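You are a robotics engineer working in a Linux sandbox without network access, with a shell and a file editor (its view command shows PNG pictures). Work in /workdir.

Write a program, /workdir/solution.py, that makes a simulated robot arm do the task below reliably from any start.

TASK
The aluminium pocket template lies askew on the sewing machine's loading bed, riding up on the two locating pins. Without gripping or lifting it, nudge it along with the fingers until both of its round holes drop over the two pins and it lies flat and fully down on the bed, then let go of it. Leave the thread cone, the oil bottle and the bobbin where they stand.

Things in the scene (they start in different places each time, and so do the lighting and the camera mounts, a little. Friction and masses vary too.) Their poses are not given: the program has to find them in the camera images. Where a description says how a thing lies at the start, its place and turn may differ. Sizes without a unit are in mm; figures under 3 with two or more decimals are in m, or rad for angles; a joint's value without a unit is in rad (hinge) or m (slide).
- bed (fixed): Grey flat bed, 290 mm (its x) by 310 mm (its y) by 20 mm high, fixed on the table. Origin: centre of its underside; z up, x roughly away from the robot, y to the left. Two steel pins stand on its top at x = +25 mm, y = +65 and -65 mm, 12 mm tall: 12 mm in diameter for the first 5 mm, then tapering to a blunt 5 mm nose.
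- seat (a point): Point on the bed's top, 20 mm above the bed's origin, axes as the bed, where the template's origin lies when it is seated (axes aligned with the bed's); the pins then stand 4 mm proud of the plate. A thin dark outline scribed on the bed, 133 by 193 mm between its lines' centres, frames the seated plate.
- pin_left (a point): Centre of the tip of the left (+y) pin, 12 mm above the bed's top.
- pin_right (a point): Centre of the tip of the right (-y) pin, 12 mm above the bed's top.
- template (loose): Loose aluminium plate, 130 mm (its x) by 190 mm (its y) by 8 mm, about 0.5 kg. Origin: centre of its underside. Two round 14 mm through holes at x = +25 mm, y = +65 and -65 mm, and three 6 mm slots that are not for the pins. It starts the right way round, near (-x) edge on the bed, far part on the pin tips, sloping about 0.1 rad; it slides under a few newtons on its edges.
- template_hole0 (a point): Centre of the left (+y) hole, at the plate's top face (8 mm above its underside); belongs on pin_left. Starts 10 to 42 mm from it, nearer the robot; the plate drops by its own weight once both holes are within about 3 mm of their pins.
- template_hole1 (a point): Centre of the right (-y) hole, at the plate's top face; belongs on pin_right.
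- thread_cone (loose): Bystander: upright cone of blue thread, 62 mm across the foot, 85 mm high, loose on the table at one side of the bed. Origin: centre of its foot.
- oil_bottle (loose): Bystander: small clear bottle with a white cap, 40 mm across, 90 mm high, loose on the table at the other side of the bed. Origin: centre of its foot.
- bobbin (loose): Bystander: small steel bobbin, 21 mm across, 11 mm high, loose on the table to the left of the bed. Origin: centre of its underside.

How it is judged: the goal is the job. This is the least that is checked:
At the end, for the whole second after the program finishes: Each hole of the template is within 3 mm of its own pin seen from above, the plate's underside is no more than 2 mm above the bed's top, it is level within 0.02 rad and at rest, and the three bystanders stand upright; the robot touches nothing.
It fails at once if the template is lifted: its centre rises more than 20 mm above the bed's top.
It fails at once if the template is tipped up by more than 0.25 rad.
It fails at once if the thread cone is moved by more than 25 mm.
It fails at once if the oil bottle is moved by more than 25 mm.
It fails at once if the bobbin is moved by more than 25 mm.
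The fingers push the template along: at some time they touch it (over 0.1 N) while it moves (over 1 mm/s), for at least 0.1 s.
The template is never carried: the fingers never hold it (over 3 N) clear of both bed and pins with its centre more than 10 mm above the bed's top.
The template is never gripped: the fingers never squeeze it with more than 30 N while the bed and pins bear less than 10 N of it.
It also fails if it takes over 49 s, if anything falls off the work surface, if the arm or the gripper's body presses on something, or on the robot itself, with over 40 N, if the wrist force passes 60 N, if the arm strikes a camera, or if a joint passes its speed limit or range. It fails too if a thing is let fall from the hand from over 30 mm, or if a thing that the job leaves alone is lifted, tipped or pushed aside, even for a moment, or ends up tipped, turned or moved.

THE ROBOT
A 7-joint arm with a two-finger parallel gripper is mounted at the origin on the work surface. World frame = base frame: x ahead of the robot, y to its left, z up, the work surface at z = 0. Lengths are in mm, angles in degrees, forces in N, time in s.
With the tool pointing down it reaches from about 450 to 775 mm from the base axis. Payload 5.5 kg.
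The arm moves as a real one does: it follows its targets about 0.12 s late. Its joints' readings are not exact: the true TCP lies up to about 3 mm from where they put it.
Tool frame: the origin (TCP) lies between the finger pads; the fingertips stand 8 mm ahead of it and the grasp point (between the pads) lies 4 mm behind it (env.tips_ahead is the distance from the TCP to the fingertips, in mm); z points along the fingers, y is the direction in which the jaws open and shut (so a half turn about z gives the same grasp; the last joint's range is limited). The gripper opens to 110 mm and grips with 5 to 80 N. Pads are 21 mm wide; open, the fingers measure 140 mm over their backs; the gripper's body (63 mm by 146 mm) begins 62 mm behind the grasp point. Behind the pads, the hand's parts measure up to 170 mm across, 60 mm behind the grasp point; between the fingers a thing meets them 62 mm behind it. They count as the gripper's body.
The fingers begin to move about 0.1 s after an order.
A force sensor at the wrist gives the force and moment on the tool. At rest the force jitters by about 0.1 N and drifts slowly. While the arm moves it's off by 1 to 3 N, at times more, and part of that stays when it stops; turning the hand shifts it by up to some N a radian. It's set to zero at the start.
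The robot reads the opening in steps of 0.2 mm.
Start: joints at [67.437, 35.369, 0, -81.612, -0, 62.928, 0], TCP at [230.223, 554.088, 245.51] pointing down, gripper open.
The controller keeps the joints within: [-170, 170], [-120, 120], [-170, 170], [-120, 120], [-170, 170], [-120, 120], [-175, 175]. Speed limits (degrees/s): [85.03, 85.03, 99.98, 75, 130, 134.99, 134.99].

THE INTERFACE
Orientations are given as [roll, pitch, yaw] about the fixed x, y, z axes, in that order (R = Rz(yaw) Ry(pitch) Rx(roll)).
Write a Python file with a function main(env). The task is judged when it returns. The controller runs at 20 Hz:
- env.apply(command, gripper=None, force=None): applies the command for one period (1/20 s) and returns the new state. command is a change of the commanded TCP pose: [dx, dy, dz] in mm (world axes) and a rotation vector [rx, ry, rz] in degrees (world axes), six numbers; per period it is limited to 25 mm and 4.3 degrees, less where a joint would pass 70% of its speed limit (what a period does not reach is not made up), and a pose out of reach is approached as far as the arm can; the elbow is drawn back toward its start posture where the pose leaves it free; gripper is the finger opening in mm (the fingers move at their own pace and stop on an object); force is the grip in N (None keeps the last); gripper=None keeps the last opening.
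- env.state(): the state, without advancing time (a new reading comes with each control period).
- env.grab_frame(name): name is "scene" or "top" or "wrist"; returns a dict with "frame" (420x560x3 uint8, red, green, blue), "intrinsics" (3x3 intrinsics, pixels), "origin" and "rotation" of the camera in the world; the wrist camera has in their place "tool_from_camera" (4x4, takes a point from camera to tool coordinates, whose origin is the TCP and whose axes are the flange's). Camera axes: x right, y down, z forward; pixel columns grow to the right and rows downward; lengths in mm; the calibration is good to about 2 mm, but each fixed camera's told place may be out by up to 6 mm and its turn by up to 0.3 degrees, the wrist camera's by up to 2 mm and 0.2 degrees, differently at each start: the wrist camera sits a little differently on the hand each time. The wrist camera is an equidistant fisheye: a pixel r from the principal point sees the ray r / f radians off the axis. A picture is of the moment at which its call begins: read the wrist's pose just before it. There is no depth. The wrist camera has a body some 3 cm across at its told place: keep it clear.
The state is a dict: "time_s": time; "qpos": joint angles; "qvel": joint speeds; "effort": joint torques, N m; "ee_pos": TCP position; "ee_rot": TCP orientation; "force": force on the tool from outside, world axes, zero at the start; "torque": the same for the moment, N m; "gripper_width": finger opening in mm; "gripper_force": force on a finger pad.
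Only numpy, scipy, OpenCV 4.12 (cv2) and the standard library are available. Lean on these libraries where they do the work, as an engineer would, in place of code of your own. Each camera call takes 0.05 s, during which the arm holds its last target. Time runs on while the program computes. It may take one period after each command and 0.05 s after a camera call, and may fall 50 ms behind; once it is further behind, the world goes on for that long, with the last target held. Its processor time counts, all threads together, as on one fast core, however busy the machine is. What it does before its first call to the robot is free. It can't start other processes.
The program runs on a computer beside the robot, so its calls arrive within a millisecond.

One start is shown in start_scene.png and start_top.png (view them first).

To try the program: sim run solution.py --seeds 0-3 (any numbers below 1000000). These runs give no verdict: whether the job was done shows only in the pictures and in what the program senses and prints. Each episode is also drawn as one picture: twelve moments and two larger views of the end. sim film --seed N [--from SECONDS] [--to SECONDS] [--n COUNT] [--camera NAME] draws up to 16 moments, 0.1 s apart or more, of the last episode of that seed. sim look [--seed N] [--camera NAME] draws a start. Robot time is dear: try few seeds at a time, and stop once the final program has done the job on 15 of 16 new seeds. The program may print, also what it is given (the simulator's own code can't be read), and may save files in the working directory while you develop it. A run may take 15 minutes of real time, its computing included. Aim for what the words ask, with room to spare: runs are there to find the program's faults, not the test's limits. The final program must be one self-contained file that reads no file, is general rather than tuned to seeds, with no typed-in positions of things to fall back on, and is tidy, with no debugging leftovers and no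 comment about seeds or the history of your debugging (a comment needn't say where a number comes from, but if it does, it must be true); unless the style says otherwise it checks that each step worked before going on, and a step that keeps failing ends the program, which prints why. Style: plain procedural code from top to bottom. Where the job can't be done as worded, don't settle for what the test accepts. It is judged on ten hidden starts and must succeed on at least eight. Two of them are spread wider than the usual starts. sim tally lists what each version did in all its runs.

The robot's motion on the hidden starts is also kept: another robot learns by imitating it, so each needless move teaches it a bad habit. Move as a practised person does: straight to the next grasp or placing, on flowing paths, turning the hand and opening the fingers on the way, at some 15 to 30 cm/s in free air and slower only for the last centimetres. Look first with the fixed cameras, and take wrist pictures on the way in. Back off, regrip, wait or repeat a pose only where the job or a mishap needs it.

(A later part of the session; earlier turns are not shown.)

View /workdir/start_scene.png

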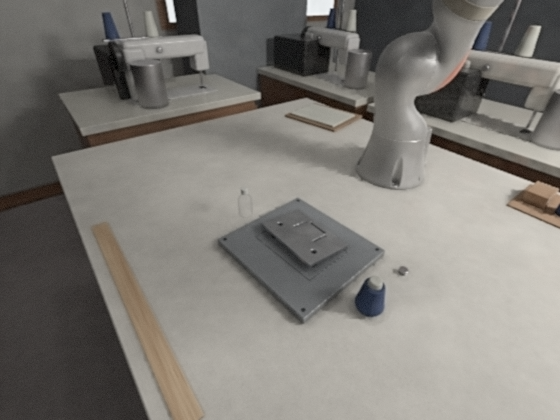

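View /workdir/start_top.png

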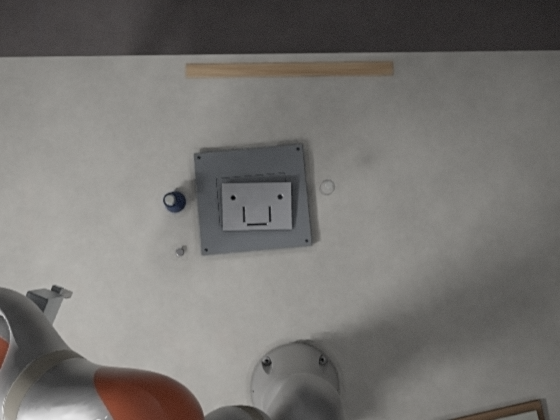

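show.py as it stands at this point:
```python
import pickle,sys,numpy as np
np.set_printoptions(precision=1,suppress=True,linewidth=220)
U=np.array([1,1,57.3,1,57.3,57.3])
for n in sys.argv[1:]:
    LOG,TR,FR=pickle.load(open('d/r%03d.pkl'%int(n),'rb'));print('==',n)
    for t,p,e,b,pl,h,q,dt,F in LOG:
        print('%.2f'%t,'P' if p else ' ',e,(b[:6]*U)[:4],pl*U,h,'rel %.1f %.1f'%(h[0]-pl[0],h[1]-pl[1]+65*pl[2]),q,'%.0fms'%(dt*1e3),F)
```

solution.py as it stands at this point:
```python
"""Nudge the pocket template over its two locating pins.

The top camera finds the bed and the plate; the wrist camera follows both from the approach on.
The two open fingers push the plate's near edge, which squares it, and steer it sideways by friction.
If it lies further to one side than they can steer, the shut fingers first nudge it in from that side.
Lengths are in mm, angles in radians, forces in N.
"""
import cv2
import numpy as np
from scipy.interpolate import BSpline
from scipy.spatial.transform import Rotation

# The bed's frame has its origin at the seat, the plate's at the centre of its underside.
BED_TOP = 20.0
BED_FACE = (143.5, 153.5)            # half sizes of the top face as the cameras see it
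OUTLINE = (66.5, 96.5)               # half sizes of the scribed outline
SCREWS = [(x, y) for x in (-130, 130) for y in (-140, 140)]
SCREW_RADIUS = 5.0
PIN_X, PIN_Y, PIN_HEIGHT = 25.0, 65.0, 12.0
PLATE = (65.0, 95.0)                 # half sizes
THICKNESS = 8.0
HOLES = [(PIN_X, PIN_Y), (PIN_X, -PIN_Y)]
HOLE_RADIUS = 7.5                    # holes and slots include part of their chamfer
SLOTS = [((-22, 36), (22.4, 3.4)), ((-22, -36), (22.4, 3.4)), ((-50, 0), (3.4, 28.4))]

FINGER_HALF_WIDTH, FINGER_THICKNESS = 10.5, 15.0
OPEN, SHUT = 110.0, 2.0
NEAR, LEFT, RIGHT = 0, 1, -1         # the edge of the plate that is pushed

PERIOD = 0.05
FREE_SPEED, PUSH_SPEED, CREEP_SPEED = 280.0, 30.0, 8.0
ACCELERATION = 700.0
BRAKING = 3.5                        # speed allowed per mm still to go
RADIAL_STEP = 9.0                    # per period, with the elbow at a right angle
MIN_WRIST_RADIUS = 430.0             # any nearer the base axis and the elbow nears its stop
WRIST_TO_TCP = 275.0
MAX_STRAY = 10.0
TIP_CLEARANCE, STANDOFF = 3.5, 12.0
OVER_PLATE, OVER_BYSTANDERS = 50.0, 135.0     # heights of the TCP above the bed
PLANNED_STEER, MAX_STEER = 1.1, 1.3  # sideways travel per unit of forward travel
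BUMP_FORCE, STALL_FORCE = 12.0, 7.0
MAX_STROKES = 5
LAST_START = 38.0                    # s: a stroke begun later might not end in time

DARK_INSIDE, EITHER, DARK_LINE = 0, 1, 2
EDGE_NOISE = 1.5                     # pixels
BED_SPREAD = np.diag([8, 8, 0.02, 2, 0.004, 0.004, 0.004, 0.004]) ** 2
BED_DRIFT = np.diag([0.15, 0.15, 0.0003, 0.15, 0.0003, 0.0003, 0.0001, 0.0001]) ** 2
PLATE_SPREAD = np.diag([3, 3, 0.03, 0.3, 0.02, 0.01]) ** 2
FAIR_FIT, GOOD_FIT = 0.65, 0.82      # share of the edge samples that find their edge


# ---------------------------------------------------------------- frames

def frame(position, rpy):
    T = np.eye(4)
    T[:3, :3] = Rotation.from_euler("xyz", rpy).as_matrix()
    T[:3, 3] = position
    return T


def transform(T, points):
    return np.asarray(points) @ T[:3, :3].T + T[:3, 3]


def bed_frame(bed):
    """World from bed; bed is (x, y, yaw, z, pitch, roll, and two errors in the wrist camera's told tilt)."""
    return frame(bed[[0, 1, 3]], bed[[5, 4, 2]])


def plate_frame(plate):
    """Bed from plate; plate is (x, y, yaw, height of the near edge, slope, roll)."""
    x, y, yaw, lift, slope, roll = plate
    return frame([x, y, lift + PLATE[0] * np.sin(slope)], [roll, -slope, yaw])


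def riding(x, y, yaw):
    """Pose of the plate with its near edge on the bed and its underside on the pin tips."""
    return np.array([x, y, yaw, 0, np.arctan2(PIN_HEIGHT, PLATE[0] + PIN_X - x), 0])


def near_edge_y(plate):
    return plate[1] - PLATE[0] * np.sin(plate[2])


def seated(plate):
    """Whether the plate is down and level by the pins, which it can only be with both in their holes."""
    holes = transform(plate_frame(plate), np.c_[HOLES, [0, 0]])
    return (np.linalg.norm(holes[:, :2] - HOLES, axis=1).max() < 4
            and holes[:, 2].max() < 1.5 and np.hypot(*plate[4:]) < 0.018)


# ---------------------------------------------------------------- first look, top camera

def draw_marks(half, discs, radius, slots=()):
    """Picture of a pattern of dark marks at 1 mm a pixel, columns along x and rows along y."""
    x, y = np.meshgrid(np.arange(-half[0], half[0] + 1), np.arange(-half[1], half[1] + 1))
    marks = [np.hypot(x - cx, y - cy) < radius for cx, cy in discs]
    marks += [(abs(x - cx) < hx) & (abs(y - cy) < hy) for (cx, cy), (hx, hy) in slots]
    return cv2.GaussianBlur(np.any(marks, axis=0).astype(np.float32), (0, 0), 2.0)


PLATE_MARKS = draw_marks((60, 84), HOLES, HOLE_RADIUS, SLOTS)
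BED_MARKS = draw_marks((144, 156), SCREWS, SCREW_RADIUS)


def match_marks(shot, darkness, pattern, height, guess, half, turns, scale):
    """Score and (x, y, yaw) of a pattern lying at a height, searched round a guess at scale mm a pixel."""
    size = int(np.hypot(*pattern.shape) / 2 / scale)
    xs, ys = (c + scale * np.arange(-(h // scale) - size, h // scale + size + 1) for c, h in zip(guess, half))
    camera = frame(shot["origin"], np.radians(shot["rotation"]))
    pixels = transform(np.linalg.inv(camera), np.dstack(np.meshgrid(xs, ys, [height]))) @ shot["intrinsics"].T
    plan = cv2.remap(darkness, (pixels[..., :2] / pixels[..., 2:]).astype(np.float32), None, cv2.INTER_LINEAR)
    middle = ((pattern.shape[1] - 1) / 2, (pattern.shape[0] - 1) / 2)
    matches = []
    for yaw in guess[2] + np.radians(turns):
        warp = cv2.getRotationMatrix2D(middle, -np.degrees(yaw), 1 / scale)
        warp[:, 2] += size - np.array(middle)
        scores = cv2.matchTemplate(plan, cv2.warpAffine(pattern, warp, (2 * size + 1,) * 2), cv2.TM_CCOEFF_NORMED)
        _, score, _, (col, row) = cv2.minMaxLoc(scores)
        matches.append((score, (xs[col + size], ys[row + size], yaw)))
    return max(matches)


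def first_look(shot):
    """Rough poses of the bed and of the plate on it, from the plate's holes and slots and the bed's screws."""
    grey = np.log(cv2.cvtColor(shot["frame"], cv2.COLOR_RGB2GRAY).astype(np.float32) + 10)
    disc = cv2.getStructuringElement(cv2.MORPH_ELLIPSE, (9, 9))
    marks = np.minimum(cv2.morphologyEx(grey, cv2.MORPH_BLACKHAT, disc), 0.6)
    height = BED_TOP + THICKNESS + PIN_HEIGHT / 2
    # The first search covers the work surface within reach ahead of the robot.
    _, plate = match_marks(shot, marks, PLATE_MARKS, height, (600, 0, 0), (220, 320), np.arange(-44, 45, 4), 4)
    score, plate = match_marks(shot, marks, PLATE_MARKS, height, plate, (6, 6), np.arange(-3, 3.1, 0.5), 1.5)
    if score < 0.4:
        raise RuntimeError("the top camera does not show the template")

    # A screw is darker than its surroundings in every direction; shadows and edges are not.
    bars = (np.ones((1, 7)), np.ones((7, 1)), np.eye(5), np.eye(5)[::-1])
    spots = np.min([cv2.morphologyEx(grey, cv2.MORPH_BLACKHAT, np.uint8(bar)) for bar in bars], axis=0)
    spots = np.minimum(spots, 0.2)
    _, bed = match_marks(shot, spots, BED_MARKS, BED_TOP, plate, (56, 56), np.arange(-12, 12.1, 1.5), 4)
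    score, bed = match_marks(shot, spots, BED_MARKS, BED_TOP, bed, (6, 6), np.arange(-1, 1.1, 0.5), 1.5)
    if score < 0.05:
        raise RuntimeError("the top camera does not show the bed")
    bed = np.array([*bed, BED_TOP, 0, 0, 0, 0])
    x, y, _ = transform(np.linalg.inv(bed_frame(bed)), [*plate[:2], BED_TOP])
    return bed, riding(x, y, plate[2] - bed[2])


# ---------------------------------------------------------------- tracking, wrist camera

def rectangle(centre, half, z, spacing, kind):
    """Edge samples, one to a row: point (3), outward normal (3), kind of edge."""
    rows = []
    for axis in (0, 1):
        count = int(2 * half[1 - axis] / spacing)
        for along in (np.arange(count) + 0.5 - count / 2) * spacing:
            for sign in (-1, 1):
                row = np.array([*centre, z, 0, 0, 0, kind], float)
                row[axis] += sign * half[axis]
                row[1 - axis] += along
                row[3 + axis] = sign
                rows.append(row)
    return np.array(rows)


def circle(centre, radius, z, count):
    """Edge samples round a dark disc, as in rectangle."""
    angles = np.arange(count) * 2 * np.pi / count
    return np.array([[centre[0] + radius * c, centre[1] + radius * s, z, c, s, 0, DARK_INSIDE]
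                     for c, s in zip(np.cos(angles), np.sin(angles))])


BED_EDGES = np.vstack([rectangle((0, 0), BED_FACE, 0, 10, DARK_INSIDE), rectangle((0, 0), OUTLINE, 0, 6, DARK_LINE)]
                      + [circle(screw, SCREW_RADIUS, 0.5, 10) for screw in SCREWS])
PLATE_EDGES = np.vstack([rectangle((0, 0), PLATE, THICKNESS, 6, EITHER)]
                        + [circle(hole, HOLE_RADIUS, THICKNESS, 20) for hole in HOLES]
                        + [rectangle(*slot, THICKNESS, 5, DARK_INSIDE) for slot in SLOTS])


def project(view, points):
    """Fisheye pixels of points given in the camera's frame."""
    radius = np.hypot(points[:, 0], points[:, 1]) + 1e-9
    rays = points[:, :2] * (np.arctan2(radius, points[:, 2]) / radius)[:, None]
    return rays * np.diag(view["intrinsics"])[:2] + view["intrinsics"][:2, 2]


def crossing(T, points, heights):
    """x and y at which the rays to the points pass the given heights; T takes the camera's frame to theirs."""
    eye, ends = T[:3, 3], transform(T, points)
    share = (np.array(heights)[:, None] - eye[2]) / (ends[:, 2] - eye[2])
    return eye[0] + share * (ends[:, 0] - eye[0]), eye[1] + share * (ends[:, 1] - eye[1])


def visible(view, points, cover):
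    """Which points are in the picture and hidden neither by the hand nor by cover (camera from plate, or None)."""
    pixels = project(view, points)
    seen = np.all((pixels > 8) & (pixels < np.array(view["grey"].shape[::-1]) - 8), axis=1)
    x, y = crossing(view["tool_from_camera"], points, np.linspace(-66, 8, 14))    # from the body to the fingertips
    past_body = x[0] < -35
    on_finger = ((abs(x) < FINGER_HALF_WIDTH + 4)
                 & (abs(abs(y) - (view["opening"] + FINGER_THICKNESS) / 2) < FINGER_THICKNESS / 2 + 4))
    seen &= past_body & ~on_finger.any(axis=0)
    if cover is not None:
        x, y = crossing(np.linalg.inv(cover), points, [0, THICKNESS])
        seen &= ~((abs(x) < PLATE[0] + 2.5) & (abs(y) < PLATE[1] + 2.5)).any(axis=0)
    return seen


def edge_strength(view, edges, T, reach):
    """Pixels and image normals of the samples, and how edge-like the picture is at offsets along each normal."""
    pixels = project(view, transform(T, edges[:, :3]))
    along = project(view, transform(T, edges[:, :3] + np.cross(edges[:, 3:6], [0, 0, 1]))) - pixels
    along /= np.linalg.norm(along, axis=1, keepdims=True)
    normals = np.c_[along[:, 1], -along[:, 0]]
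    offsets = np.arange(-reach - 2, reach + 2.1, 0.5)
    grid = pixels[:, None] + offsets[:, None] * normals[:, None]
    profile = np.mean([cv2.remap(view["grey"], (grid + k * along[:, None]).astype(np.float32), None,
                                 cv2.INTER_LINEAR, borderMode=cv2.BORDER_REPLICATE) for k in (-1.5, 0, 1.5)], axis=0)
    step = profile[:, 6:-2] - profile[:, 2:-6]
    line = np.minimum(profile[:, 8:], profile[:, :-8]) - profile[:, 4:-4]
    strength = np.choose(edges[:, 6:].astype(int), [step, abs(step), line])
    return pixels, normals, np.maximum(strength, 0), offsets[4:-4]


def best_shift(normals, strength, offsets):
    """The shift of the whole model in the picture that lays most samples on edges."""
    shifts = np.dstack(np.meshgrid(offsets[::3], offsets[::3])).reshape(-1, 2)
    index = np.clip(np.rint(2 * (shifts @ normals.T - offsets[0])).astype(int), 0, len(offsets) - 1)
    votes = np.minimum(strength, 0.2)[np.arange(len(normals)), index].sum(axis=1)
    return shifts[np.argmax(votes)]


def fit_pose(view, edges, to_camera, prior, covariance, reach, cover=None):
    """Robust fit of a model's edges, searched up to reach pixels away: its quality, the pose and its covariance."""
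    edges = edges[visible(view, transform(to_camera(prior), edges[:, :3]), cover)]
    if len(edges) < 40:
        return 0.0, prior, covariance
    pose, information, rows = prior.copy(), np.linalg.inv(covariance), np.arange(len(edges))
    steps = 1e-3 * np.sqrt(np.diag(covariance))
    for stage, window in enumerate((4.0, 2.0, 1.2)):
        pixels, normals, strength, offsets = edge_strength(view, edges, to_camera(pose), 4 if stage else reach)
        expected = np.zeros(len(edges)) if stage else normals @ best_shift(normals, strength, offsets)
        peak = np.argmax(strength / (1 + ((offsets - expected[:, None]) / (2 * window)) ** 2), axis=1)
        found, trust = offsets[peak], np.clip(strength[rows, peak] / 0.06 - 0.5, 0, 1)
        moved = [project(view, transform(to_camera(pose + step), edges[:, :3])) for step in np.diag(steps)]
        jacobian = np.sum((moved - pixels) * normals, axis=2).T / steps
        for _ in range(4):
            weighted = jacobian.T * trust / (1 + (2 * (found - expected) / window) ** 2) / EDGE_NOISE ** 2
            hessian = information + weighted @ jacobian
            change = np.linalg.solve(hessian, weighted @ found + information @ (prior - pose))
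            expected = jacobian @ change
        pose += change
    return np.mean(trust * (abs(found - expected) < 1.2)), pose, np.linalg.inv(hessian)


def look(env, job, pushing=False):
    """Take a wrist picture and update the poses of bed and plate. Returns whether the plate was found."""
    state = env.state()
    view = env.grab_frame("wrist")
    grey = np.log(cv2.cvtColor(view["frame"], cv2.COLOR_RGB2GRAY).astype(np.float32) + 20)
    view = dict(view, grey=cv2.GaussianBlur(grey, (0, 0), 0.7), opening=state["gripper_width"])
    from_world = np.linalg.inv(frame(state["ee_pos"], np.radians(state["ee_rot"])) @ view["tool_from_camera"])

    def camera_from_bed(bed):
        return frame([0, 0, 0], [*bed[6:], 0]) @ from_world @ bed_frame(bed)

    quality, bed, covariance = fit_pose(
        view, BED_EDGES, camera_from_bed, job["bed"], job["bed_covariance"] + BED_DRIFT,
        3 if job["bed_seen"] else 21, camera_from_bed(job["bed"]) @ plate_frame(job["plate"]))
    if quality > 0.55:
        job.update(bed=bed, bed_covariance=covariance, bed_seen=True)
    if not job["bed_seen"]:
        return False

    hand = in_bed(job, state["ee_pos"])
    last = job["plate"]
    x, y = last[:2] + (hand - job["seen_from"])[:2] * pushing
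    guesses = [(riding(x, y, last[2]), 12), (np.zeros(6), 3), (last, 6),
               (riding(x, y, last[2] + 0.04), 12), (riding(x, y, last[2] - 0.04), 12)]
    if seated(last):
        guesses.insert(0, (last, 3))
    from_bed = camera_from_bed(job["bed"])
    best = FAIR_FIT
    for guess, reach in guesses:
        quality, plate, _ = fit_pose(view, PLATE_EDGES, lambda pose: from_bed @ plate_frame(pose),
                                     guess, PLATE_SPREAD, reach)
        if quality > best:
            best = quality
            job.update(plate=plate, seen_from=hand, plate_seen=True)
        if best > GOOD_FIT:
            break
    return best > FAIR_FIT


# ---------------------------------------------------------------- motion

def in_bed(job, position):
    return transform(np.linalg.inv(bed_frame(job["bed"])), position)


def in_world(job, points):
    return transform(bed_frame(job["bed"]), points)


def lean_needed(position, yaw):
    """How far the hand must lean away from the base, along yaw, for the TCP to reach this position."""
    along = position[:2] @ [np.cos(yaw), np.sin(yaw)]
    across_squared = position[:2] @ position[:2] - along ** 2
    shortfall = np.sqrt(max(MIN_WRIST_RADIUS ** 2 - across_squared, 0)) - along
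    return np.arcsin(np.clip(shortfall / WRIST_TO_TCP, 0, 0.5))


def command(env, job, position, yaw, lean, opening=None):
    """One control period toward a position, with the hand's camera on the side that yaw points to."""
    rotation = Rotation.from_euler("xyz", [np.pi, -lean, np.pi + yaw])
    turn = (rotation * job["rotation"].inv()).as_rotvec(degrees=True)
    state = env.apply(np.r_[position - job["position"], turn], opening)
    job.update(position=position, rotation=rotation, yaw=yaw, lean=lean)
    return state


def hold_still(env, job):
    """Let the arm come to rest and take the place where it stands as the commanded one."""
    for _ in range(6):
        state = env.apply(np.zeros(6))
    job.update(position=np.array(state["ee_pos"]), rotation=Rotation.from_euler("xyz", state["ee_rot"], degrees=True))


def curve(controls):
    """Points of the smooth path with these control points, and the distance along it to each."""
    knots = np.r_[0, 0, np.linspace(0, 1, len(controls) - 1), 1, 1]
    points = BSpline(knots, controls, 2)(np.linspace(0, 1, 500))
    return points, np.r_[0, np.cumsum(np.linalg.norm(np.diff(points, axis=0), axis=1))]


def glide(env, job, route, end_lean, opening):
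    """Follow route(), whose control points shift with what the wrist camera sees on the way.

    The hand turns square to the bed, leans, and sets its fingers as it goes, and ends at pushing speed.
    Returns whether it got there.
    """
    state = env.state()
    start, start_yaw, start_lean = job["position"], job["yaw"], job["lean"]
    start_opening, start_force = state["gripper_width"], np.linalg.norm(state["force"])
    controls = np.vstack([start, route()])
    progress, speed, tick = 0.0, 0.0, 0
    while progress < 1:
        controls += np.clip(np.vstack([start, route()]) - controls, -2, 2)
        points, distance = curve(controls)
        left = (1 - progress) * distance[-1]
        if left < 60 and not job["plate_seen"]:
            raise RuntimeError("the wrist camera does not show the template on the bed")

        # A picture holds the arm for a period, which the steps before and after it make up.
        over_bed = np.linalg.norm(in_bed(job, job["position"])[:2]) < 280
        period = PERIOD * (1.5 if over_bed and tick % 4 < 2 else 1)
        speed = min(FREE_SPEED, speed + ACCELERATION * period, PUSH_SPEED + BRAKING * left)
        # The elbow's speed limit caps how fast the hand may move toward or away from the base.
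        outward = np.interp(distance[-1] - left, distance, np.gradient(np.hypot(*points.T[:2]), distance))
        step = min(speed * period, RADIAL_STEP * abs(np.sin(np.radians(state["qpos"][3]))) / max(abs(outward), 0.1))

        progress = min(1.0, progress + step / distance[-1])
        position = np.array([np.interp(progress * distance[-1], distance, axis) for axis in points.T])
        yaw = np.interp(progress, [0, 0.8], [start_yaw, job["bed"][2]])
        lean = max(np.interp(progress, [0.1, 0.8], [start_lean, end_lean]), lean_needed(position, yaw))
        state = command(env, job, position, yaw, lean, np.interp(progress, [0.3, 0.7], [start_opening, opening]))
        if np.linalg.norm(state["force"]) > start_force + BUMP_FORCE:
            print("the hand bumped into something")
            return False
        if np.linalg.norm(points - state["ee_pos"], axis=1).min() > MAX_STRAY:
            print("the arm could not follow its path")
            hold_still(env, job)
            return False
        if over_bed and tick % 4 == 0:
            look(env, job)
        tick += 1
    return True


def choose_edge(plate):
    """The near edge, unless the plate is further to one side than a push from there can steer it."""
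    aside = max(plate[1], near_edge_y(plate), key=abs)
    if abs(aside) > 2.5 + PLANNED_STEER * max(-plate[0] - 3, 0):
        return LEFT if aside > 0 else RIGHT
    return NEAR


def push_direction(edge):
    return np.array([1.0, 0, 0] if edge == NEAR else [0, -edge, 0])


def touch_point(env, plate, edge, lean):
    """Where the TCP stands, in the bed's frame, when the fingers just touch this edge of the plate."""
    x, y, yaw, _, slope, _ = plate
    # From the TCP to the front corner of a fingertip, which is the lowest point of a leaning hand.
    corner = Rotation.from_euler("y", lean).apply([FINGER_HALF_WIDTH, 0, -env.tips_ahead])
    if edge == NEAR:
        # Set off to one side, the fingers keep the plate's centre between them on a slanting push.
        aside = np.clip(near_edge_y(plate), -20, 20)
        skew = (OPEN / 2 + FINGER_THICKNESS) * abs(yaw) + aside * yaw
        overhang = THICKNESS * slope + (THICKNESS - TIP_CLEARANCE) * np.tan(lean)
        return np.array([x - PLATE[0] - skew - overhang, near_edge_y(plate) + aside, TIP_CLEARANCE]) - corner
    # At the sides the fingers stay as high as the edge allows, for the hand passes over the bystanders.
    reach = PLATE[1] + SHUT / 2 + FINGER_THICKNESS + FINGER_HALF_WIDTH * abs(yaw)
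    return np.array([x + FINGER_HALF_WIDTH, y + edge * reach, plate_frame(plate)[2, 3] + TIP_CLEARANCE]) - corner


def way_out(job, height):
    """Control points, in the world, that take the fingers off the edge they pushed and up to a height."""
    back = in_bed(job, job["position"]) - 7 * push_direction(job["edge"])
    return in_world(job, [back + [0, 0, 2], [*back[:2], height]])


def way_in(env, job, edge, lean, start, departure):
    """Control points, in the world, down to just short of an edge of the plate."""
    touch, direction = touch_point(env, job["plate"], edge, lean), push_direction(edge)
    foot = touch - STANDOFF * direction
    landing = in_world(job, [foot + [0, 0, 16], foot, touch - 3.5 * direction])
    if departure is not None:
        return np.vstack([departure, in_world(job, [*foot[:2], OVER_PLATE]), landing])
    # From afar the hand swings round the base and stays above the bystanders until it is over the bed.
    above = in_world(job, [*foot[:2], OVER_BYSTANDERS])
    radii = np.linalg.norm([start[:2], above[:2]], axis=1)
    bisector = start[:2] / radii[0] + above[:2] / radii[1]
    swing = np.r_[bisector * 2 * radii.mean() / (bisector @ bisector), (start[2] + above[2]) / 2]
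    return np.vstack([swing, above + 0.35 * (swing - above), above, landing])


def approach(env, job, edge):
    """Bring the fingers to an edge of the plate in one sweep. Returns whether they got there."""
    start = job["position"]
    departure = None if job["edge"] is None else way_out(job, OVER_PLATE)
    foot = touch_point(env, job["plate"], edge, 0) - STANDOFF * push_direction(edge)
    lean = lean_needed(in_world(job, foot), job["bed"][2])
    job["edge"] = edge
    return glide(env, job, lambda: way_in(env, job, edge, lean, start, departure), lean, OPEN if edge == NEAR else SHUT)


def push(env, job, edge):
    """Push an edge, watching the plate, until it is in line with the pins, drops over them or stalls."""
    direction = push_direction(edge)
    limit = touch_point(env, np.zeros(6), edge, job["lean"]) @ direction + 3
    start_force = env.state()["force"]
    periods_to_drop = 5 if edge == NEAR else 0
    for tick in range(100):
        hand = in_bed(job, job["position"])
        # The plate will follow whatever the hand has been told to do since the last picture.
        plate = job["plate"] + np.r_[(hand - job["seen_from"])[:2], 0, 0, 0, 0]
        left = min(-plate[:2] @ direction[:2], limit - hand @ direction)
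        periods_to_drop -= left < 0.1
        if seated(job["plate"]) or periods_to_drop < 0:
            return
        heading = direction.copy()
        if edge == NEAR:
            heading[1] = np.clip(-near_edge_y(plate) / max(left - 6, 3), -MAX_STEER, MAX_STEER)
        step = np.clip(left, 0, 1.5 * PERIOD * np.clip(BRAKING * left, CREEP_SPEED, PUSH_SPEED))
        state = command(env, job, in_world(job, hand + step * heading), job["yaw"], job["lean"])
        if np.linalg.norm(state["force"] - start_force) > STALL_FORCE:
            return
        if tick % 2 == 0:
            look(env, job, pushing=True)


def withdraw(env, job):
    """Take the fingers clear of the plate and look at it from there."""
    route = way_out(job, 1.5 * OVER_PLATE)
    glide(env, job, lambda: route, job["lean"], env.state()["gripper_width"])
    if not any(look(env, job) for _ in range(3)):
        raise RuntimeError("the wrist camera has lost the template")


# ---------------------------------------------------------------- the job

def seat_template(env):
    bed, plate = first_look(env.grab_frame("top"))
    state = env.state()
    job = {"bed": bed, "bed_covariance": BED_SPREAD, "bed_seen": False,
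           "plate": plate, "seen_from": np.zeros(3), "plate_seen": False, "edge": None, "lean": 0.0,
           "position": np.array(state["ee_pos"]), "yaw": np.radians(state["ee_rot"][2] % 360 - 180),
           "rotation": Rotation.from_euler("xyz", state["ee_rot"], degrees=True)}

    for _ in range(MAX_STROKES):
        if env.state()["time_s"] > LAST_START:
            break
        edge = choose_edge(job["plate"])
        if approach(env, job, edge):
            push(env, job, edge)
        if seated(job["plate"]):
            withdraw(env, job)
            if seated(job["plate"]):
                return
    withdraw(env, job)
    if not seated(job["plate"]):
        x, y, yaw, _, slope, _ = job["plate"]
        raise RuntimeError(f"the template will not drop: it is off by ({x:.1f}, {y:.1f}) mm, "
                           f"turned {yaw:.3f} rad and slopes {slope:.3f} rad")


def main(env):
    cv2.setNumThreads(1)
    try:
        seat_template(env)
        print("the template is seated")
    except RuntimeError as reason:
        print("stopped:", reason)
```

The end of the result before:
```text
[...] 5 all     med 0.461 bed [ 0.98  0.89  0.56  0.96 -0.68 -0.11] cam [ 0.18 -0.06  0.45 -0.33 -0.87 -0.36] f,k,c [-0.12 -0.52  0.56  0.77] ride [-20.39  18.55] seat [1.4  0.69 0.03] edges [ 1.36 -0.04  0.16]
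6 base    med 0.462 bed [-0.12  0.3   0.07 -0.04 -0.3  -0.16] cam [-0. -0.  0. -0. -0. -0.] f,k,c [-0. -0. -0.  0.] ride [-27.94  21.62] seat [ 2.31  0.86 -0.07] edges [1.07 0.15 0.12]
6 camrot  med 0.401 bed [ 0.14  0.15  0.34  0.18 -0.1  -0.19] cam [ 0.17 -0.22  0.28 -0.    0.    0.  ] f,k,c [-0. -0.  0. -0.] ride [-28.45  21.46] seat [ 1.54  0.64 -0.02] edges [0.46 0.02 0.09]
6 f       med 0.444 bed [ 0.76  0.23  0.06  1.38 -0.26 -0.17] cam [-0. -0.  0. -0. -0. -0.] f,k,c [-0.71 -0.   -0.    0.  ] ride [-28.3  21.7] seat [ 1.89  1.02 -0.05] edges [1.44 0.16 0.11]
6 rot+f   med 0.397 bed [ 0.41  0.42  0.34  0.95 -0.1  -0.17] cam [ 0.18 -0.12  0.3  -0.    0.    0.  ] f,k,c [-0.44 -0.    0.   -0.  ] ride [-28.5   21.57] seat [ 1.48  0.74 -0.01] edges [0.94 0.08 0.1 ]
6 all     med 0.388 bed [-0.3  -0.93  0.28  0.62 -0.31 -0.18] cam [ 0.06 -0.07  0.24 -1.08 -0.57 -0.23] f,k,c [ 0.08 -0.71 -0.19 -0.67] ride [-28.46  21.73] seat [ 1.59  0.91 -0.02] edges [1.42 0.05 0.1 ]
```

```bash
cd /workdir; cat > bundle2.py <<'E'
import pickle,sys,numpy as np,cv2
from solution import *
from scipy.interpolate import CubicSpline
np.set_printoptions(precision=2,suppress=True,linewidth=220)
for n in sys.argv[1:]:
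    LOG,TR,FR=pickle.load(open('d/r%03d.pkl'%int(n),'rb'));FR=[f for f in FR if f[0]=='wrist']
    ts=np.array([s['time_s'] for s,_ in TR]);PP=np.array([np.r_[s['ee_pos'],np.radians(s['ee_rot'])] for s,_ in TR]);PP[:,3:]=np.unwrap(PP[:,3:],axis=0);sp=CubicSpline(ts,PP)
    D=[]
    for (t,p,e,b,pl,h,q,dt,F),(_,s,w) in zip(LOG,FR):
        grey=np.log(cv2.cvtColor(w["frame"], cv2.COLOR_RGB2GRAY).astype(np.float32)+20)
        v=dict(w,grey=cv2.GaussianBlur(grey,(0,0),.7),opening=s['gripper_width'])
        fw=frame([0,0,0],[*b[6:],0][:3] if len(b)>6 else [0,0,0])@np.linalg.inv(frame(s['ee_pos'],np.radians(s['ee_rot']))@w['tool_from_camera'])
        grp=0 if np.linalg.norm(pl[:2]-LOG[3][4][:2])<2.5 and not p and len(q)>1 else (1 if np.hypot(*pl[:2])<5 and pl[4]<.04 else None)
        for E,T,cov,k in ((BED_EDGES,fw@bed_frame(b),fw@bed_frame(b)@plate_frame(pl),-1),(PLATE_EDGES,fw@bed_frame(b)@plate_frame(pl),None,grp)):
            if k is None: continue
            E=E[visible(v,transform(T,E[:,:3]),cov)]
            if k<0: E=E[(abs(E[:,0])<142)&(abs(E[:,1])<150)]
            if len(E)<5: continue
            px,nm,st,of=edge_strength(v,E,T,4);pk=st.argmax(1);ok=st.max(1)>.08
            if ok.any(): D.append((v,(sp(t),sp(t,1),t),k,E[ok],(px+nm*of[pk][:,None])[ok],nm[ok]))
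    b0=LOG[-1][3][:6];p0=LOG[3][4]
    def res(x,split=False):
        out=[]
        for v,(P0,V,t),k,E,px,nm in D:
            def pr(tau):
                q=P0+V*tau
                T=frame(x[9:12],x[6:9]/57.3)@np.linalg.inv(frame(q[:3],q[3:])@v['tool_from_camera'])@bed_frame(b0+x[:6]*[1,1,1/57.3,1,1/57.3,1/57.3])
                if k==0: T=T@plate_frame(riding(*(p0[:3]+x[16:19]*[1,1,1/57.3])))
                if k==1: T=T@plate_frame(np.r_[x[19:22]*[1,1,1/57.3],0,0,0])
                return project(v,transform(T,E[:,:3]))
            a=pr(0);u=a+(pr(.01)-a)*(x[14]+x[15]*(a[:,1:]-210)/420)
            c=v['intrinsics'][:2,2];u=u-c
            u=u*(1+x[12]/100+x[13]/100*(u**2).sum(1,keepdims=True)/325**2)+c
            out.append(((u-px)*nm).sum(1))
        return out if split else np.concatenate(out+[x*W])
    for name,free in (('tilt',[6,7]),('camrot',[6,7,8]),('tau',[6,7,14]),('tau+rs',[6,7,14,15]),('all',range(6,16))):
        W=np.full(22,.3);W[6:16]=1e3;W[list(free)]=1
        x=np.zeros(22)
        for it in range(5):
            r=res(x);J=np.stack([(res(x+1e-4*d)-r)/1e-4 for d in np.eye(22)],1);w=1/(1+(r/.7)**2);w[-22:]=1
            x-=np.linalg.solve((J.T*w)@J,(J.T*w)@r)
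        print(n,'%-7s'%name,'med %.3f'%np.median(abs(r)),'bed',x[:6],'cam',x[6:12],'f,k,tau,rs',x[12:16],'ride',p0[:2]+x[16:18],'seat',x[19:22])
E
python3 bundle2.py 2 5 6 7
```

```text
2 tilt    med 0.411 bed [ 1.13 -1.77  0.04 -0.21 -0.48  0.05] cam [-0.15 -0.38  0.   -0.   -0.   -0.  ] f,k,tau,rs [-0. -0. -0.  0.] ride [-21.02 -20.11] seat [ 1.18  0.8  -0.07]
2 camrot  med 0.333 bed [-0.03 -0.58  0.39 -0.2  -0.09  0.32] cam [ 0.2  -0.21  0.43  0.   -0.   -0.  ] f,k,tau,rs [-0. -0. -0.  0.] ride [-21.07 -20.02] seat [ 1.21  0.52 -0.03]
2 tau     med 0.382 bed [ 0.95 -1.6   0.08 -0.25 -0.3  -0.06] cam [-0.04 -0.43  0.   -0.   -0.   -0.  ] f,k,tau,rs [ 0.  -0.  -0.2 -0. ] ride [-21.13 -20.18] seat [ 1.07  0.53 -0.09]
2 tau+rs  med 0.379 bed [ 0.9  -1.62  0.08 -0.26 -0.29 -0.06] cam [-0.03 -0.43  0.   -0.   -0.   -0.  ] f,k,tau,rs [ 0.   -0.   -0.21 -0.08] ride [-21.12 -20.17] seat [ 1.08  0.54 -0.08]
2 all     med 0.322 bed [-0.67  0.88  0.48  0.16 -0.19  0.42] cam [ 0.14 -0.13  0.52  1.03 -0.94 -0.33] f,k,tau,rs [-0.05 -0.19  0.08  0.27] ride [-21.13 -20.06] seat [ 1.12  0.39 -0.08]
5 tilt    med 0.499 bed [ 2.31  0.03  0.23  0.37 -0.64 -0.17] cam [-0.19 -0.25  0.   -0.   -0.   -0.  ] f,k,tau,rs [-0. -0. -0.  0.] ride [-20.38  18.23] seat [ 1.71  0.69 -0.08]
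5 camrot  med 0.453 bed [ 1.37  0.93  0.59  0.27 -0.27  0.04] cam [ 0.18 -0.13  0.49  0.   -0.   -0.  ] f,k,tau,rs [-0. -0. -0.  0.] ride [-20.48  18.32] seat [1.34 0.47 0.02]
5 tau     med 0.391 bed [ 1.47 -0.17  0.24  0.32 -0.16 -0.29] cam [ 0.18 -0.34  0.   -0.   -0.   -0.  ] f,k,tau,rs [ 0.    0.   -0.46 -0.  ] ride [-20.61  18.36] seat [ 1.61  0.53 -0.03]
5 tau+rs  med 0.392 bed [ 1.48 -0.17  0.24  0.32 -0.16 -0.29] cam [ 0.17 -0.34  0.   -0.   -0.   -0.  ] f,k,tau,rs [ 0.    0.   -0.46  0.01] ride [-20.61  18.36] seat [ 1.61  0.53 -0.03]
5 all     med 0.340 bed [ 0.01  1.57  0.56  0.08 -0.03 -0.09] cam [ 0.29 -0.24  0.41  1.07 -0.99 -0.34] f,k,tau,rs [ 0.13 -0.04 -0.31  0.38] ride [-20.68  18.35] seat [1.23 0.32 0.02]
6 tilt    med 0.352 bed [ 0.6  -0.14  0.07  0.37 -0.13 -0.09] cam [ 0.03 -0.27  0.   -0.   -0.   -0.  ] f,k,tau,rs [-0. -0. -0.  0.] ride [-28.63  21.1 ] seat [ 1.55  0.47 -0.04]
6 camrot  med 0.298 bed [ 0.09  0.48  0.38  0.3   0.09 -0.01] cam [ 0.27 -0.26  0.36  0.   -0.   -0.  ] f,k,tau,rs [-0. -0.  0.  0.] ride [-28.72  21.07] seat [1.23 0.18 0.  ]
6 tau     med 0.347 bed [ 0.49 -0.2   0.07  0.36 -0.06 -0.12] cam [ 0.08 -0.3   0.   -0.   -0.   -0.  ] f,k,tau,rs [-0.   -0.   -0.07 -0.  ] ride [-28.68  21.11] seat [ 1.53  0.44 -0.04]
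6 tau+rs  med 0.346 bed [ 0.49 -0.2   0.07  0.36 -0.06 -0.12] cam [ 0.08 -0.3   0.   -0.   -0.   -0.  ] f,k,tau,rs [-0.   -0.   -0.07 -0.01] ride [-28.68  21.11] seat [ 1.53  0.44 -0.04]
6 all     med 0.294 bed [0.07 0.75 0.4  0.47 0.07 0.01] cam [ 0.25 -0.22  0.38  0.11 -0.15 -0.1 ] f,k,tau,rs [-0.1  -0.03  0.06  0.2 ] ride [-28.74  21.08] seat [ 1.16  0.17 -0.  ]
7 tilt    med 0.354 bed [ 0.48 -0.22  0.08  0.   -0.21 -0.17] cam [-0.06 -0.45  0.   -0.   -0.   -0.  ] f,k,tau,rs [ 0. -0. -0.  0.] ride [-24.42 -18.68] seat [ 1.23  0.68 -0.07]
7 camrot  med 0.324 bed [-0.26  0.67  0.3   0.32  0.01  0.1 ] cam [ 0.17 -0.33  0.35  0.   -0.   -0.  ] f,k,tau,rs [ 0. -0. -0.  0.] ride [-24.46 -18.65] seat [ 1.33  0.39 -0.06]
7 tau     med 0.363 bed [ 0.37 -0.02  0.11  0.05 -0.15 -0.2 ] cam [ 0.   -0.45  0.   -0.   -0.   -0.  ] f,k,tau,rs [ 0.   -0.   -0.11  0.  ] ride [-24.47 -18.73] seat [ 1.25  0.49 -0.09]
7 tau+rs  med 0.358 bed [ 0.47  0.01  0.12  0.05 -0.16 -0.2 ] cam [-0.02 -0.45  0.   -0.   -0.   -0.  ] f,k,tau,rs [ 0.   -0.   -0.07  0.14] ride [-24.48 -18.75] seat [ 1.21  0.46 -0.1 ]
7 all     med 0.308 bed [-0.25  1.52  0.38  0.22 -0.1   0.1 ] cam [ 0.14 -0.42  0.39  1.04  0.11  0.37] f,k,tau,rs [ 0.46 -0.47  0.03  0.25] ride [-24.47 -18.58] seat [ 1.4   0.41 -0.08]
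```

```bash
cd /workdir; python3 - <<'E'
s=open('solution.py').read()
def R(a,b):
    global s
    assert s.count(a)==1,a
    s=s.replace(a,b)
R("(143.5, 153.5)            # half sizes of the top face as the cameras see it","(144.0, 154.0)            # half sizes, to the middle of the bevel")
R("[8, 8, 0.02, 2, 0.004, 0.004, 0.004, 0.004]","[8, 8, 0.02, 2, 0.003, 0.003, 0.005, 0.005, 0.007]")
R("[0.15, 0.15, 0.0003, 0.15, 0.0003, 0.0003, 0.0001, 0.0001]","[0.4, 0.4, 0.0005, 0.2, 0.0002, 0.0002, 0, 0, 0]")
R("[3, 3, 0.03, 0.3, 0.02, 0.01]","[3, 3, 0.03, 1, 0.03, 0.01]")
R('"""World from bed; bed is (x, y, yaw, z, pitch, roll, and two errors in the wrist camera\'s told tilt)."""',
 '''"""World from bed. bed is (x, y, yaw, z, pitch, roll), followed by three errors that are found along with
    them: two in the tilt of the wrist camera and one in the turn of the hand about its own axis."""''')
R("[*bed, BED_TOP, 0, 0, 0, 0]","np.r_[bed, BED_TOP, np.zeros(5)]");R("np.array(np.r_[bed, BED_TOP, np.zeros(5)])","np.r_[bed, BED_TOP, np.zeros(5)]")
R('''    from_world = np.linalg.inv(frame(state["ee_pos"], np.radians(state["ee_rot"])) @ view["tool_from_camera"])
''','''    tool_from_world = np.linalg.inv(frame(state["ee_pos"], np.radians(state["ee_rot"])))
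    camera_from_tool = np.linalg.inv(view["tool_from_camera"])
''')
R("frame([0, 0, 0], [*bed[6:], 0]) @ from_world @ bed_frame(bed)","frame(0, [*bed[6:8], 0]) @ camera_from_tool @ frame(0, [0, 0, bed[8]]) @ tool_from_world @ bed_frame(bed)")
R('[start_yaw, job["bed"][2]]','[start_yaw, job["bed"][2] - job["bed"][8]]')
# per-sample weights
R("def rectangle(centre, half, z, spacing, kind):","def rectangle(centre, half, z, spacing, kind, weight=1):")
R("kind of edge.","kind of edge, weight.")
R("0, 0, 0, kind], float)","0, 0, 0, kind, weight], float)");R("c, s, 0, DARK_INSIDE]","c, s, 0, DARK_INSIDE, 1]")
R("BED_EDGES = np.vstack([rectangle((0, 0), BED_FACE, 0, 10, DARK_INSIDE), rectangle(","# The bed's rim counts for little: where its bevel shows an edge depends on the light.\nBED_EDGES = np.vstack([rectangle((0, 0), BED_FACE, 0, 10, DARK_INSIDE, 0.1), rectangle(")
R("edges[:, 6:].astype","edges[:, 6:7].astype")
R("covariance, reach, cover=None):","covariance, reach, fewest, cover=None):")
R("    if len(edges) < 40:","    weights = edges[:, 7]\n    if weights.sum() < fewest:")
R("jacobian.T * trust /","jacobian.T * weights * trust /")
R('''    return np.mean(trust * (abs(found - expected) < 1.2)), pose, np.linalg.inv(hessian)''','''    return np.average(trust * (abs(found - expected) < 1.2), weights=weights), pose, np.linalg.inv(hessian)''')
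a=s.index("    quality, bed, covariance = fit_pose(");b=s.index("# ---------------------------------------------------------------- motion")
s=s[:a]+'''    reach, fewest = (4, 10) if job["bed_seen"] else (21, 40)
    job["bed_covariance"] = job["bed_covariance"] + BED_DRIFT
    quality, bed, covariance = fit_pose(view, BED_EDGES, camera_from_bed, job["bed"], job["bed_covariance"],
                                        reach, fewest, camera_from_bed(job["bed"]) @ plate_frame(job["plate"]))
    if quality > FAIR_FIT:
        job.update(bed=bed, bed_covariance=covariance, bed_seen=True)
    if not job["bed_seen"]:
        return False

    # The plate has stayed put, gone along with the fingers, swung a little or dropped over the pins.
    hand, last = in_bed(job, state["ee_pos"]), job["plate"]
    x, y = last[:2] + (hand - job["seen_from"])[:2] * pushing
    guesses = [(riding(x, y, last[2] + swing), 12) for swing in (0, 0.04, -0.04)] + [(last, 6)]
    if np.hypot(x, y) < 9:
        guesses.insert(0 if seated(last) else 1, (np.zeros(6), 6))
    # A sliver of the plate is enough to follow it, but not to find it.
    fewest = 45 if job["misses"] < LOST_AFTER else 130
    from_bed = camera_from_bed(job["bed"])
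    best, plate = FAIR_FIT, None
    for guess, reach in guesses:
        quality, pose, _ = fit_pose(view, PLATE_EDGES, lambda pose: from_bed @ plate_frame(pose),
                                    guess, PLATE_SPREAD, reach, fewest)
        if quality > best:
            best, plate = quality, pose
        if best > GOOD_FIT:
            break
    if plate is None:
        job.update(plate=np.r_[x, y, last[2:]], seen_from=hand, misses=job["misses"] + 1)
    else:
        job.update(plate=plate, seen_from=hand, misses=0)
    return plate is not None


'''+s[b:]
R('"plate_seen": False','"misses": LOST_AFTER')
R('if left < 60 and not job["plate_seen"]:','if left < 60 and points[-1, 2] < job["position"][2] - 1 and job["misses"] >= LOST_AFTER:')
R("# share of the edge samples that find their edge\n","# share of the edge samples that find their edge\nLOST_AFTER = 4                       # pictures in a row without the plate\n")
R("0.65, 0.82 ","0.65, 0.85 ")
R("holes[:, 2].max() < 1.5","holes[:, 2].max() < 2")
R("3.5, 12.0","4.0, 12.0")
open('solution.py','w').write(s)
E
cat > replay.py <<'E'
import pickle,sys,numpy as np,time,solution as S
from solution import *
np.set_printoptions(precision=1,suppress=True,linewidth=220)
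U=np.array([1,1,57.3,1,57.3,57.3]);Q=[];_f=S.fit_pose
def f(*a):
    r=_f(*a);Q.append(round(float(r[0]),2));return r
S.fit_pose=f
class E:
    def state(s): return s.s
    def grab_frame(s,n): return s.f
V='-v' in sys.argv
for n in [a for a in sys.argv[1:] if a!='-v']:
    LOG,TR,FR=pickle.load(open('d/r%03d.pkl'%int(n),'rb'));b,p=first_look(FR[0][2]);e=E()
    job=dict(bed=b,bed_covariance=BED_SPREAD,bed_seen=False,plate=p,seen_from=np.zeros(3),misses=LOST_AFTER);st=[];QQ=[]
    for L,(_,e.s,e.f) in zip(LOG,FR[1:]):
        Q.clear();r=look(e,job,L[1]);QQ.append((Q[0],max(Q[1:]+[0])))
        if V: print('%.2f'%L[0],L[1],job['bed']*np.r_[U,57.3,57.3,57.3],job['plate']*U,Q,seated(job['plate']))
        if np.hypot(*job['plate'][:2])<4.5 and job['plate'][4]<.05: st.append(job['plate']*U)
    st=np.array(st or [np.zeros(6)]);QQ=np.array(QQ)
    print(n,'seat min',st.min(0),'max',st.max(0),'last',job['plate']*U,'err',job['bed'][3],job['bed'][4:]*57.3,'minq',[QQ[QQ[:,i]>0,i].min() for i in (0,1)])
E
python3 replay.py 1 2 3 5 6 7 8; python3 replay.py -v 4 9 3 8| cut -c1-180 | awk 'NR<42 || NR>75'
```

```text
1 seat min [ 1.5  0.2 -0.1 -0.2 -0.1 -0.1] max [ 1.7  0.3  0.   0.1  0.3 -0. ] last [ 1.7  0.2  0.  -0.2  0.3 -0.1] err 20.090438168732966 [-0.1 -0.   0.2 -0.   0.3] minq [np.float64(0.51), np.float64(0.9)]
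2 seat min [ 1.2  0.2 -0.1 -0.6  0.2 -0.2] max [ 1.4  0.7  0.  -0.1  0.8  0. ] last [ 1.3  0.7  0.  -0.1  0.2 -0.1] err 20.3538512419085 [-0.1 -0.   0.2  0.1  0.4] minq [np.float64(0.47), np.float64(0.96)]
3 seat min [-0.1  0.4  0.2 -1.5 -0.1 -0.1] max [0.9 1.2 0.3 1.9 1.5 0.3] last [ 0.8  0.8  0.2 -0.5  1.2 -0.1] err 20.97966095970573 [-0.1  0.  -0.1 -0.1  0.6] minq [np.float64(0.21), np.float64(0.79)]
5 seat min [ 1.4  1.1 -0.1 -0.4  0.4  0. ] max [1.6 1.2 0.1 0.8 1.3 0.1] last [1.6 1.1 0.1 0.3 0.4 0. ] err 20.521477559762094 [-0.1  0.   0.2  0.   0.4] minq [np.float64(0.14), np.float64(0.9)]
6 seat min [ 1.5  0.7 -0.  -0.2  0.2 -0.1] max [ 1.6  0.9  0.   0.3  0.6 -0. ] last [ 1.6  0.9 -0.   0.3  0.2 -0.1] err 20.345074831516957 [-0.1  0.   0.2 -0.1  0.2] minq [np.float64(0.56), np.float64(0.98)]
7 seat min [ 0.9 -0.  -0.1 -0.1  0.  -0. ] max [1.7 0.4 0.  0.2 0.4 0. ] last [ 1.6  0.4 -0.  -0.   0.3 -0. ] err 20.26801480013067 [-0.   0.1  0.1 -0.1  0.4] minq [np.float64(0.96), np.float64(0.86)]
8 seat min [ 1.4  0.2 -0.  -0.1  0.2 -0.1] max [1.7 0.5 0.  0.2 0.5 0.1] last [ 1.5  0.5  0.  -0.1  0.5 -0.1] err 19.796905524912983 [-0.1  0.   0.  -0.1  0.3] minq [np.float64(0.9), np.float64(0.77)]
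2.70 False [ 485.5 -148.     4.2   20.1   -0.    -0.    -0.1    0.     0.1] [-19.  -18.6   0.    0.    6.3   0. ] [0.93, 0.0, 0.0, 0.0, 0.0] False
2.95 False [ 485.8 -148.3    4.3   20.2   -0.    -0.    -0.     0.     0.1] [-19.  -18.6   0.    0.    6.3   0. ] [0.97, 0.0, 0.0, 0.0, 0.0] False
3.20 False [ 486.2 -148.8    4.4   20.4   -0.    -0.     0.    -0.     0.3] [-19.  -18.6   0.    0.    6.3   0. ] [0.96, 0.0, 0.0, 0.0, 0.0] False
3.45 False [ 486.2 -149.1    4.4   20.6   -0.    -0.     0.1   -0.     0.4] [-17.7 -20.2   0.1  -0.9   6.8   0. ] [0.96, 0.99] False
3.70 False [ 486.2 -149.4    4.5   20.8   -0.    -0.     0.1   -0.     0.4] [-17.9 -20.3   0.   -0.8   6.6  -0. ] [0.95, 1.0] False
3.95 False [ 486.2 -149.5    4.5   20.8   -0.    -0.     0.1   -0.     0.4] [-18.  -20.3  -0.1  -0.6   6.4   0. ] [0.93, 1.0] False
4.20 False [ 486.2 -149.7    4.5   20.7   -0.    -0.1    0.1   -0.     0.4] [-17.8 -20.2  -0.1  -0.6   6.6  -0. ] [0.93, 1.0] False
4.45 False [ 486.2 -149.7    4.5   20.7   -0.    -0.1    0.1   -0.     0.4] [-17.7 -20.1  -0.1  -0.4   6.6  -0.1] [0.89, 0.98] False
4 seat min [0. 0. 0. 0. 0. 0.] max [0. 0. 0. 0. 0. 0.] last [-17.7 -20.1  -0.1  -0.4   6.6  -0.1] err 20.73189944571974 [-0.  -0.1  0.1 -0.   0.4] minq [np.float64(0.89), np.float6
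2.70 False [508. -71.   4.  20.   0.   0.   0.   0.   0.] [-18.7 -17.2   3.    0.    6.3   0. ] [0.0] False
2.95 False [510.4 -66.9   3.9  19.5   0.    0.    0.   -0.1   0. ] [-18.7 -17.2   3.    0.    6.3   0. ] [0.93, 0.0, 0.0, 0.0, 0.0] False
3.20 False [510.6 -67.3   4.   19.8   0.   -0.    0.1  -0.1   0.1] [-18.7 -17.2   3.    0.    6.3   0. ] [0.95, 0.0, 0.0, 0.0, 0.0] False
3.45 False [510.8 -68.1   4.1  20.    0.   -0.    0.1  -0.1   0.2] [-18.7 -17.2   3.    0.    6.3   0. ] [0.96, 0.0, 0.0, 0.0, 0.0] False
3.70 False [510.7 -68.7   4.2  20.2   0.   -0.    0.2  -0.1   0.3] [-18.7 -17.2   3.    0.    6.3   0. ] [0.99, 0.0, 0.0, 0.0, 0.0] False
3.95 False [510.6 -69.    4.2  20.3   0.   -0.    0.2  -0.1   0.3] [-17.8 -18.1   2.4  -0.4   6.7  -0.2] [0.97, 1.0] False
4.20 False [510.5 -69.    4.2  20.3   0.   -0.    0.2  -0.1   0.3] [-18.  -18.    2.4  -0.5   6.5  -0.1] [0.99, 1.0] False
4.45 False [510.  -69.1   4.2  20.4   0.   -0.    0.3  -0.1   0.3] [-18.1 -17.5   2.3  -0.3   6.    0.2] [0.96, 1.0] False
9 seat min [0. 0. 0. 0. 0. 0.] max [0. 0. 0. 0. 0. 0.] last [-18.1 -17.5   2.3  -0.3   6.    0.2] err 20.43225352822301 [ 0.  -0.   0.3 -0.1  0.3] minq [np.float64(0.93), np.float6
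1.30 False [528.3  92.4  -6.9  20.3  -0.   -0.   -0.    0.1   0.2] [-20.8  20.6   1.4  -0.    4.9  -0.2] [0.78, 0.99] False
1.55 False [528.3  92.4  -6.9  20.3  -0.   -0.   -0.    0.1   0.2] [-20.5  21.1   1.3   0.3   5.3  -0.5] [0.62, 0.95] False
1.80 False [530.8  91.9  -6.5  20.8  -0.   -0.    0.   -0.1   0.5] [-20.8  22.    1.5  -0.1   5.3  -0.4] [0.76, 0.95] False
2.05 False [530.8  91.9  -6.5  20.8  -0.   -0.    0.   -0.1   0.5] [-19.7  21.2   1.9   0.3   8.2  -0.4] [0.62, 0.77, 0.79, 0.75, 0.78] False
2.30 False [530.8  91.9  -6.5  20.8  -0.   -0.    0.   -0.1   0.5] [-19.9  21.9   1.9  -1.    6.4   0. ] [0.21, 0.94] False
2.55 False [532.6  93.5  -6.3  19.8  -0.1   0.   -0.1   0.    0.8] [-21.3  20.9   1.9   0.1   6.6  -0.1] [0.86, 0.96] False
2.80 True [532.7  92.7  -6.3  20.1  -0.1   0.   -0.1  -0.    0.7] [-21.1  21.3   2.2   0.9   6.2  -0.1] [1.0, 0.61, 0.97] False
2.95 True [532.6  92.2  -6.4  20.3  -0.1   0.   -0.1  -0.1   0.7] [-21.4  21.4   1.9   0.5   6.6  -0. ] [0.99, 0.99] False
3.10 True [532.6  92.   -6.4  20.3  -0.1   0.   -0.1  -0.1   0.7] [-19.5  18.7   0.9   0.4   6.6   0.1] [0.99, 0.98] False
3.25 True [532.6  91.9  -6.4  20.4  -0.1   0.   -0.1  -0.1   0.7] [-16.3  14.   -0.1   0.2   6.9   0.1] [0.85, 0.98] False
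3.40 True [532.6  91.9  -6.4  20.4  -0.1   0.   -0.1  -0.1   0.7] [-11.9   8.1  -0.1   0.3   7.1   0.1] [0.48, 0.97] False
3.55 True [532.6  91.9  -6.4  20.4  -0.1   0.   -0.1  -0.1   0.7] [-8.1  3.3 -0.1  0.3  7.3  0.1] [0.0, 1.0] False
3.70 True [532.6  91.9  -6.4  20.4  -0.1   0.   -0.1  -0.1   0.7] [-5.9  1.4 -0.2  0.4  7.1  0.1] [0.0, 0.99] False
3.85 True [532.6  91.9  -6.4  20.4  -0.1   0.   -0.1  -0.1   0.7] [ 0.6  1.   0.3 -0.1  0.8  0.1] [0.0, 0.97] True
4.00 True [532.6  91.9  -6.4  20.4  -0.1   0.   -0.1  -0.1   0.7] [0.6 1.1 0.3 0.2 0.3 0.1] [0.0, 0.99] True
4.15 True [532.6  91.9  -6.4  20.4  -0.1   0.   -0.1  -0.1   0.7] [0.6 1.1 0.3 0.2 0.3 0.2] [0.0, 0.98] True
4.25 False [532.6  91.9  -6.4  20.4  -0.1   0.   -0.1  -0.1   0.7] [0.6 1.1 0.3 0.3 0.3 0.2] [0.0, 0.99] True
4.50 False [532.6  91.9  -6.4  20.4  -0.1   0.   -0.1  -0.1   0.7] [0.3 1.2 0.3 1.9 0.9 0.1] [0.0, 0.92] False
4.75 False [532.6  91.9  -6.4  20.5  -0.1   0.   -0.1  -0.1   0.7] [ 0.8  1.2  0.3  0.3  1.5 -0. ] [0.85, 0.99] False
4.90 False [532.7  92.   -6.4  20.6  -0.1   0.   -0.1  -0.1   0.7] [ 0.8  1.1  0.3 -0.3  1.4  0. ] [0.9, 1.0] False
5.00 False [532.9  92.1  -6.3  20.6  -0.1   0.   -0.1  -0.1   0.7] [ 0.5  1.   0.3 -0.5  1.1 -0. ] [0.92, 1.0] False
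5.25 False [533.1  92.2  -6.3  20.5  -0.1   0.   -0.1  -0.1   0.7] [ 0.7  0.6  0.2 -1.3  0.9  0.2] [0.67, 0.99] True
5.50 False [533.1  92.2  -6.3  20.5  -0.1   0.   -0.1  -0.1   0.7] [ 0.5  0.6  0.2 -0.6  0.1  0.3] [0.0, 0.99] True
3.35 True [459.6 -15.5  -9.6  20.4  -0.    0.   -0.   -0.2   0.2] [-28.6   9.6   0.4   0.1   5.8   0.5] [0.97, 0.81, 0.52, 0.81, 0.54] False
3.50 True [459.6 -15.6  -9.6  20.4  -0.    0.   -0.   -0.2   0.2] [-30.4   4.7   1.   -0.4   5.3   0. ] [0.97, 0.73, 0.8, 0.74, 0.73] False
3.65 True [459.7 -15.5  -9.5  20.4  -0.    0.   -0.   -0.1   0.2] [-30.8   2.2   0.6  -0.2   5.4  -0. ] [0.97, 0.8, 0.76, 0.73, 0.75] False
3.80 True [459.7 -15.5  -9.5  20.4  -0.    0.   -0.   -0.1   0.2] [-30.6   1.2   0.5  -0.2   5.9   0. ] [0.97, 0.81, 0.8, 0.81, 0.83] False
3.95 True [459.7 -15.6  -9.5  20.4  -0.    0.   -0.   -0.1   0.2] [-29.9   1.2  -0.5   0.5   6.5   0.4] [0.97, 0.79, 0.75, 0.78, 0.71] False
4.10 False [459.7 -15.5  -9.5  20.4  -0.    0.   -0.   -0.1   0.2] [-29.6   1.9  -0.8   1.    7.    0.8] [0.97, 0.75, 0.71, 0.7, 0.77] False
4.35 False [459.6 -15.6  -9.5  20.4  -0.    0.   -0.   -0.1   0.2] [-29.9   1.7  -1.    1.2   7.    1.2] [0.97, 0.68, 0.74, 0.69, 0.79] False
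4.60 False [459.6 -15.6  -9.5  20.5  -0.    0.   -0.   -0.1   0.2] [-32.4  -0.7  -0.4  -1.2   5.8  -0.1] [0.97, 0.98] False
4.85 False [459.6 -15.7  -9.5  20.5  -0.    0.    0.   -0.1   0.2] [-32.1  -0.6  -0.5  -1.1   6.   -0.1] [0.9, 0.97] False
5.10 False [459.6 -15.6  -9.5  20.3  -0.1   0.    0.   -0.1   0.3] [-32.2  -0.5  -0.6  -0.5   5.9  -0.2] [0.93, 0.95] False
5.35 False [459.6 -15.6  -9.4  20.1  -0.1   0.    0.1  -0.1   0.3] [-32.1  -0.5  -0.6  -0.3   5.9  -0. ] [0.97, 0.97] False
5.60 False [459.6 -15.6  -9.4  20.   -0.1   0.    0.1  -0.1   0.3] [-32.   -0.5  -0.7  -0.    5.8  -0. ] [1.0, 0.91] False
5.75 True [459.6 -15.6  -9.4  20.   -0.1   0.    0.1  -0.1   0.3] [-31.8  -0.5  -0.7   0.2   5.8   0. ] [1.0, 0.88] False
5.90 True [459.5 -15.7  -9.4  20.   -0.1   0.    0.1  -0.1   0.3] [-31.8  -0.5  -0.7   0.2   5.8   0. ] [1.0, 0.89] False
6.05 True [459.5 -15.7  -9.4  20.   -0.1   0.    0.1  -0.1   0.3] [-29.1   0.3   0.1   0.1   5.9   0.1] [1.0, 0.9] False
6.20 True [459.4 -15.6  -9.4  19.9  -0.1   0.    0.1  -0.1   0.3] [-24.6   0.3   0.1   0.1   6.1   0. ] [1.0, 0.89] False
6.35 True [459.4 -15.6  -9.4  19.9  -0.1   0.    0.1  -0.1   0.3] [-20.1   0.2   0.1   0.1   6.4   0. ] [0.0, 0.89] False
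6.50 True [459.4 -15.6  -9.4  19.9  -0.1   0.    0.1  -0.1   0.3] [-15.6   0.1   0.1   0.1   6.6   0. ] [0.0, 0.88] False
6.65 True [459.4 -15.6  -9.4  19.9  -0.1   0.    0.1  -0.1   0.3] [-11.1   0.1   0.1   0.2   6.9   0. ] [0.0, 0.88] False
6.80 True [459.4 -15.6  -9.4  19.9  -0.1   0.    0.1  -0.1   0.3] [-6.6 -0.   0.1  0.2  7.1  0. ] [0.0, 0.88] False
6.95 True [459.4 -15.6  -9.4  19.9  -0.1   0.    0.1  -0.1   0.3] [1.7 0.2 0.  0.2 0.3 0. ] [0.0, 0.57, 0.95] True
7.05 False [459.4 -15.6  -9.4  19.9  -0.1   0.    0.1  -0.1   0.3] [ 1.4  0.2 -0.   0.1  0.2  0. ] [0.0, 0.94] True
7.30 False [459.2 -15.8  -9.4  19.9  -0.1   0.    0.1  -0.1   0.3] [ 1.6  0.3 -0.  -0.   0.3  0.1] [1.0, 0.99] True
7.55 False [459.3 -15.8  -9.4  19.8  -0.1   0.    0.1  -0.1   0.3] [ 1.6  0.5  0.  -0.   0.4 -0.1] [0.99, 1.0] True
7.70 False [459.4 -15.8  -9.4  19.8  -0.1   0.    0.   -0.1   0.3] [ 1.5  0.5  0.  -0.1  0.5 -0.1] [0.98, 1.0] True
8 seat min [ 1.4  0.2 -0.  -0.1  0.2 -0.1] max [1.7 0.5 0.  0.2 0.5 0.1] last [ 1.5  0.5  0.  -0.1  0.5 -0.1] err 19.796905524912983 [-0.1  0.   0.  -0.1  0.3] minq [np.float64(0.9
```

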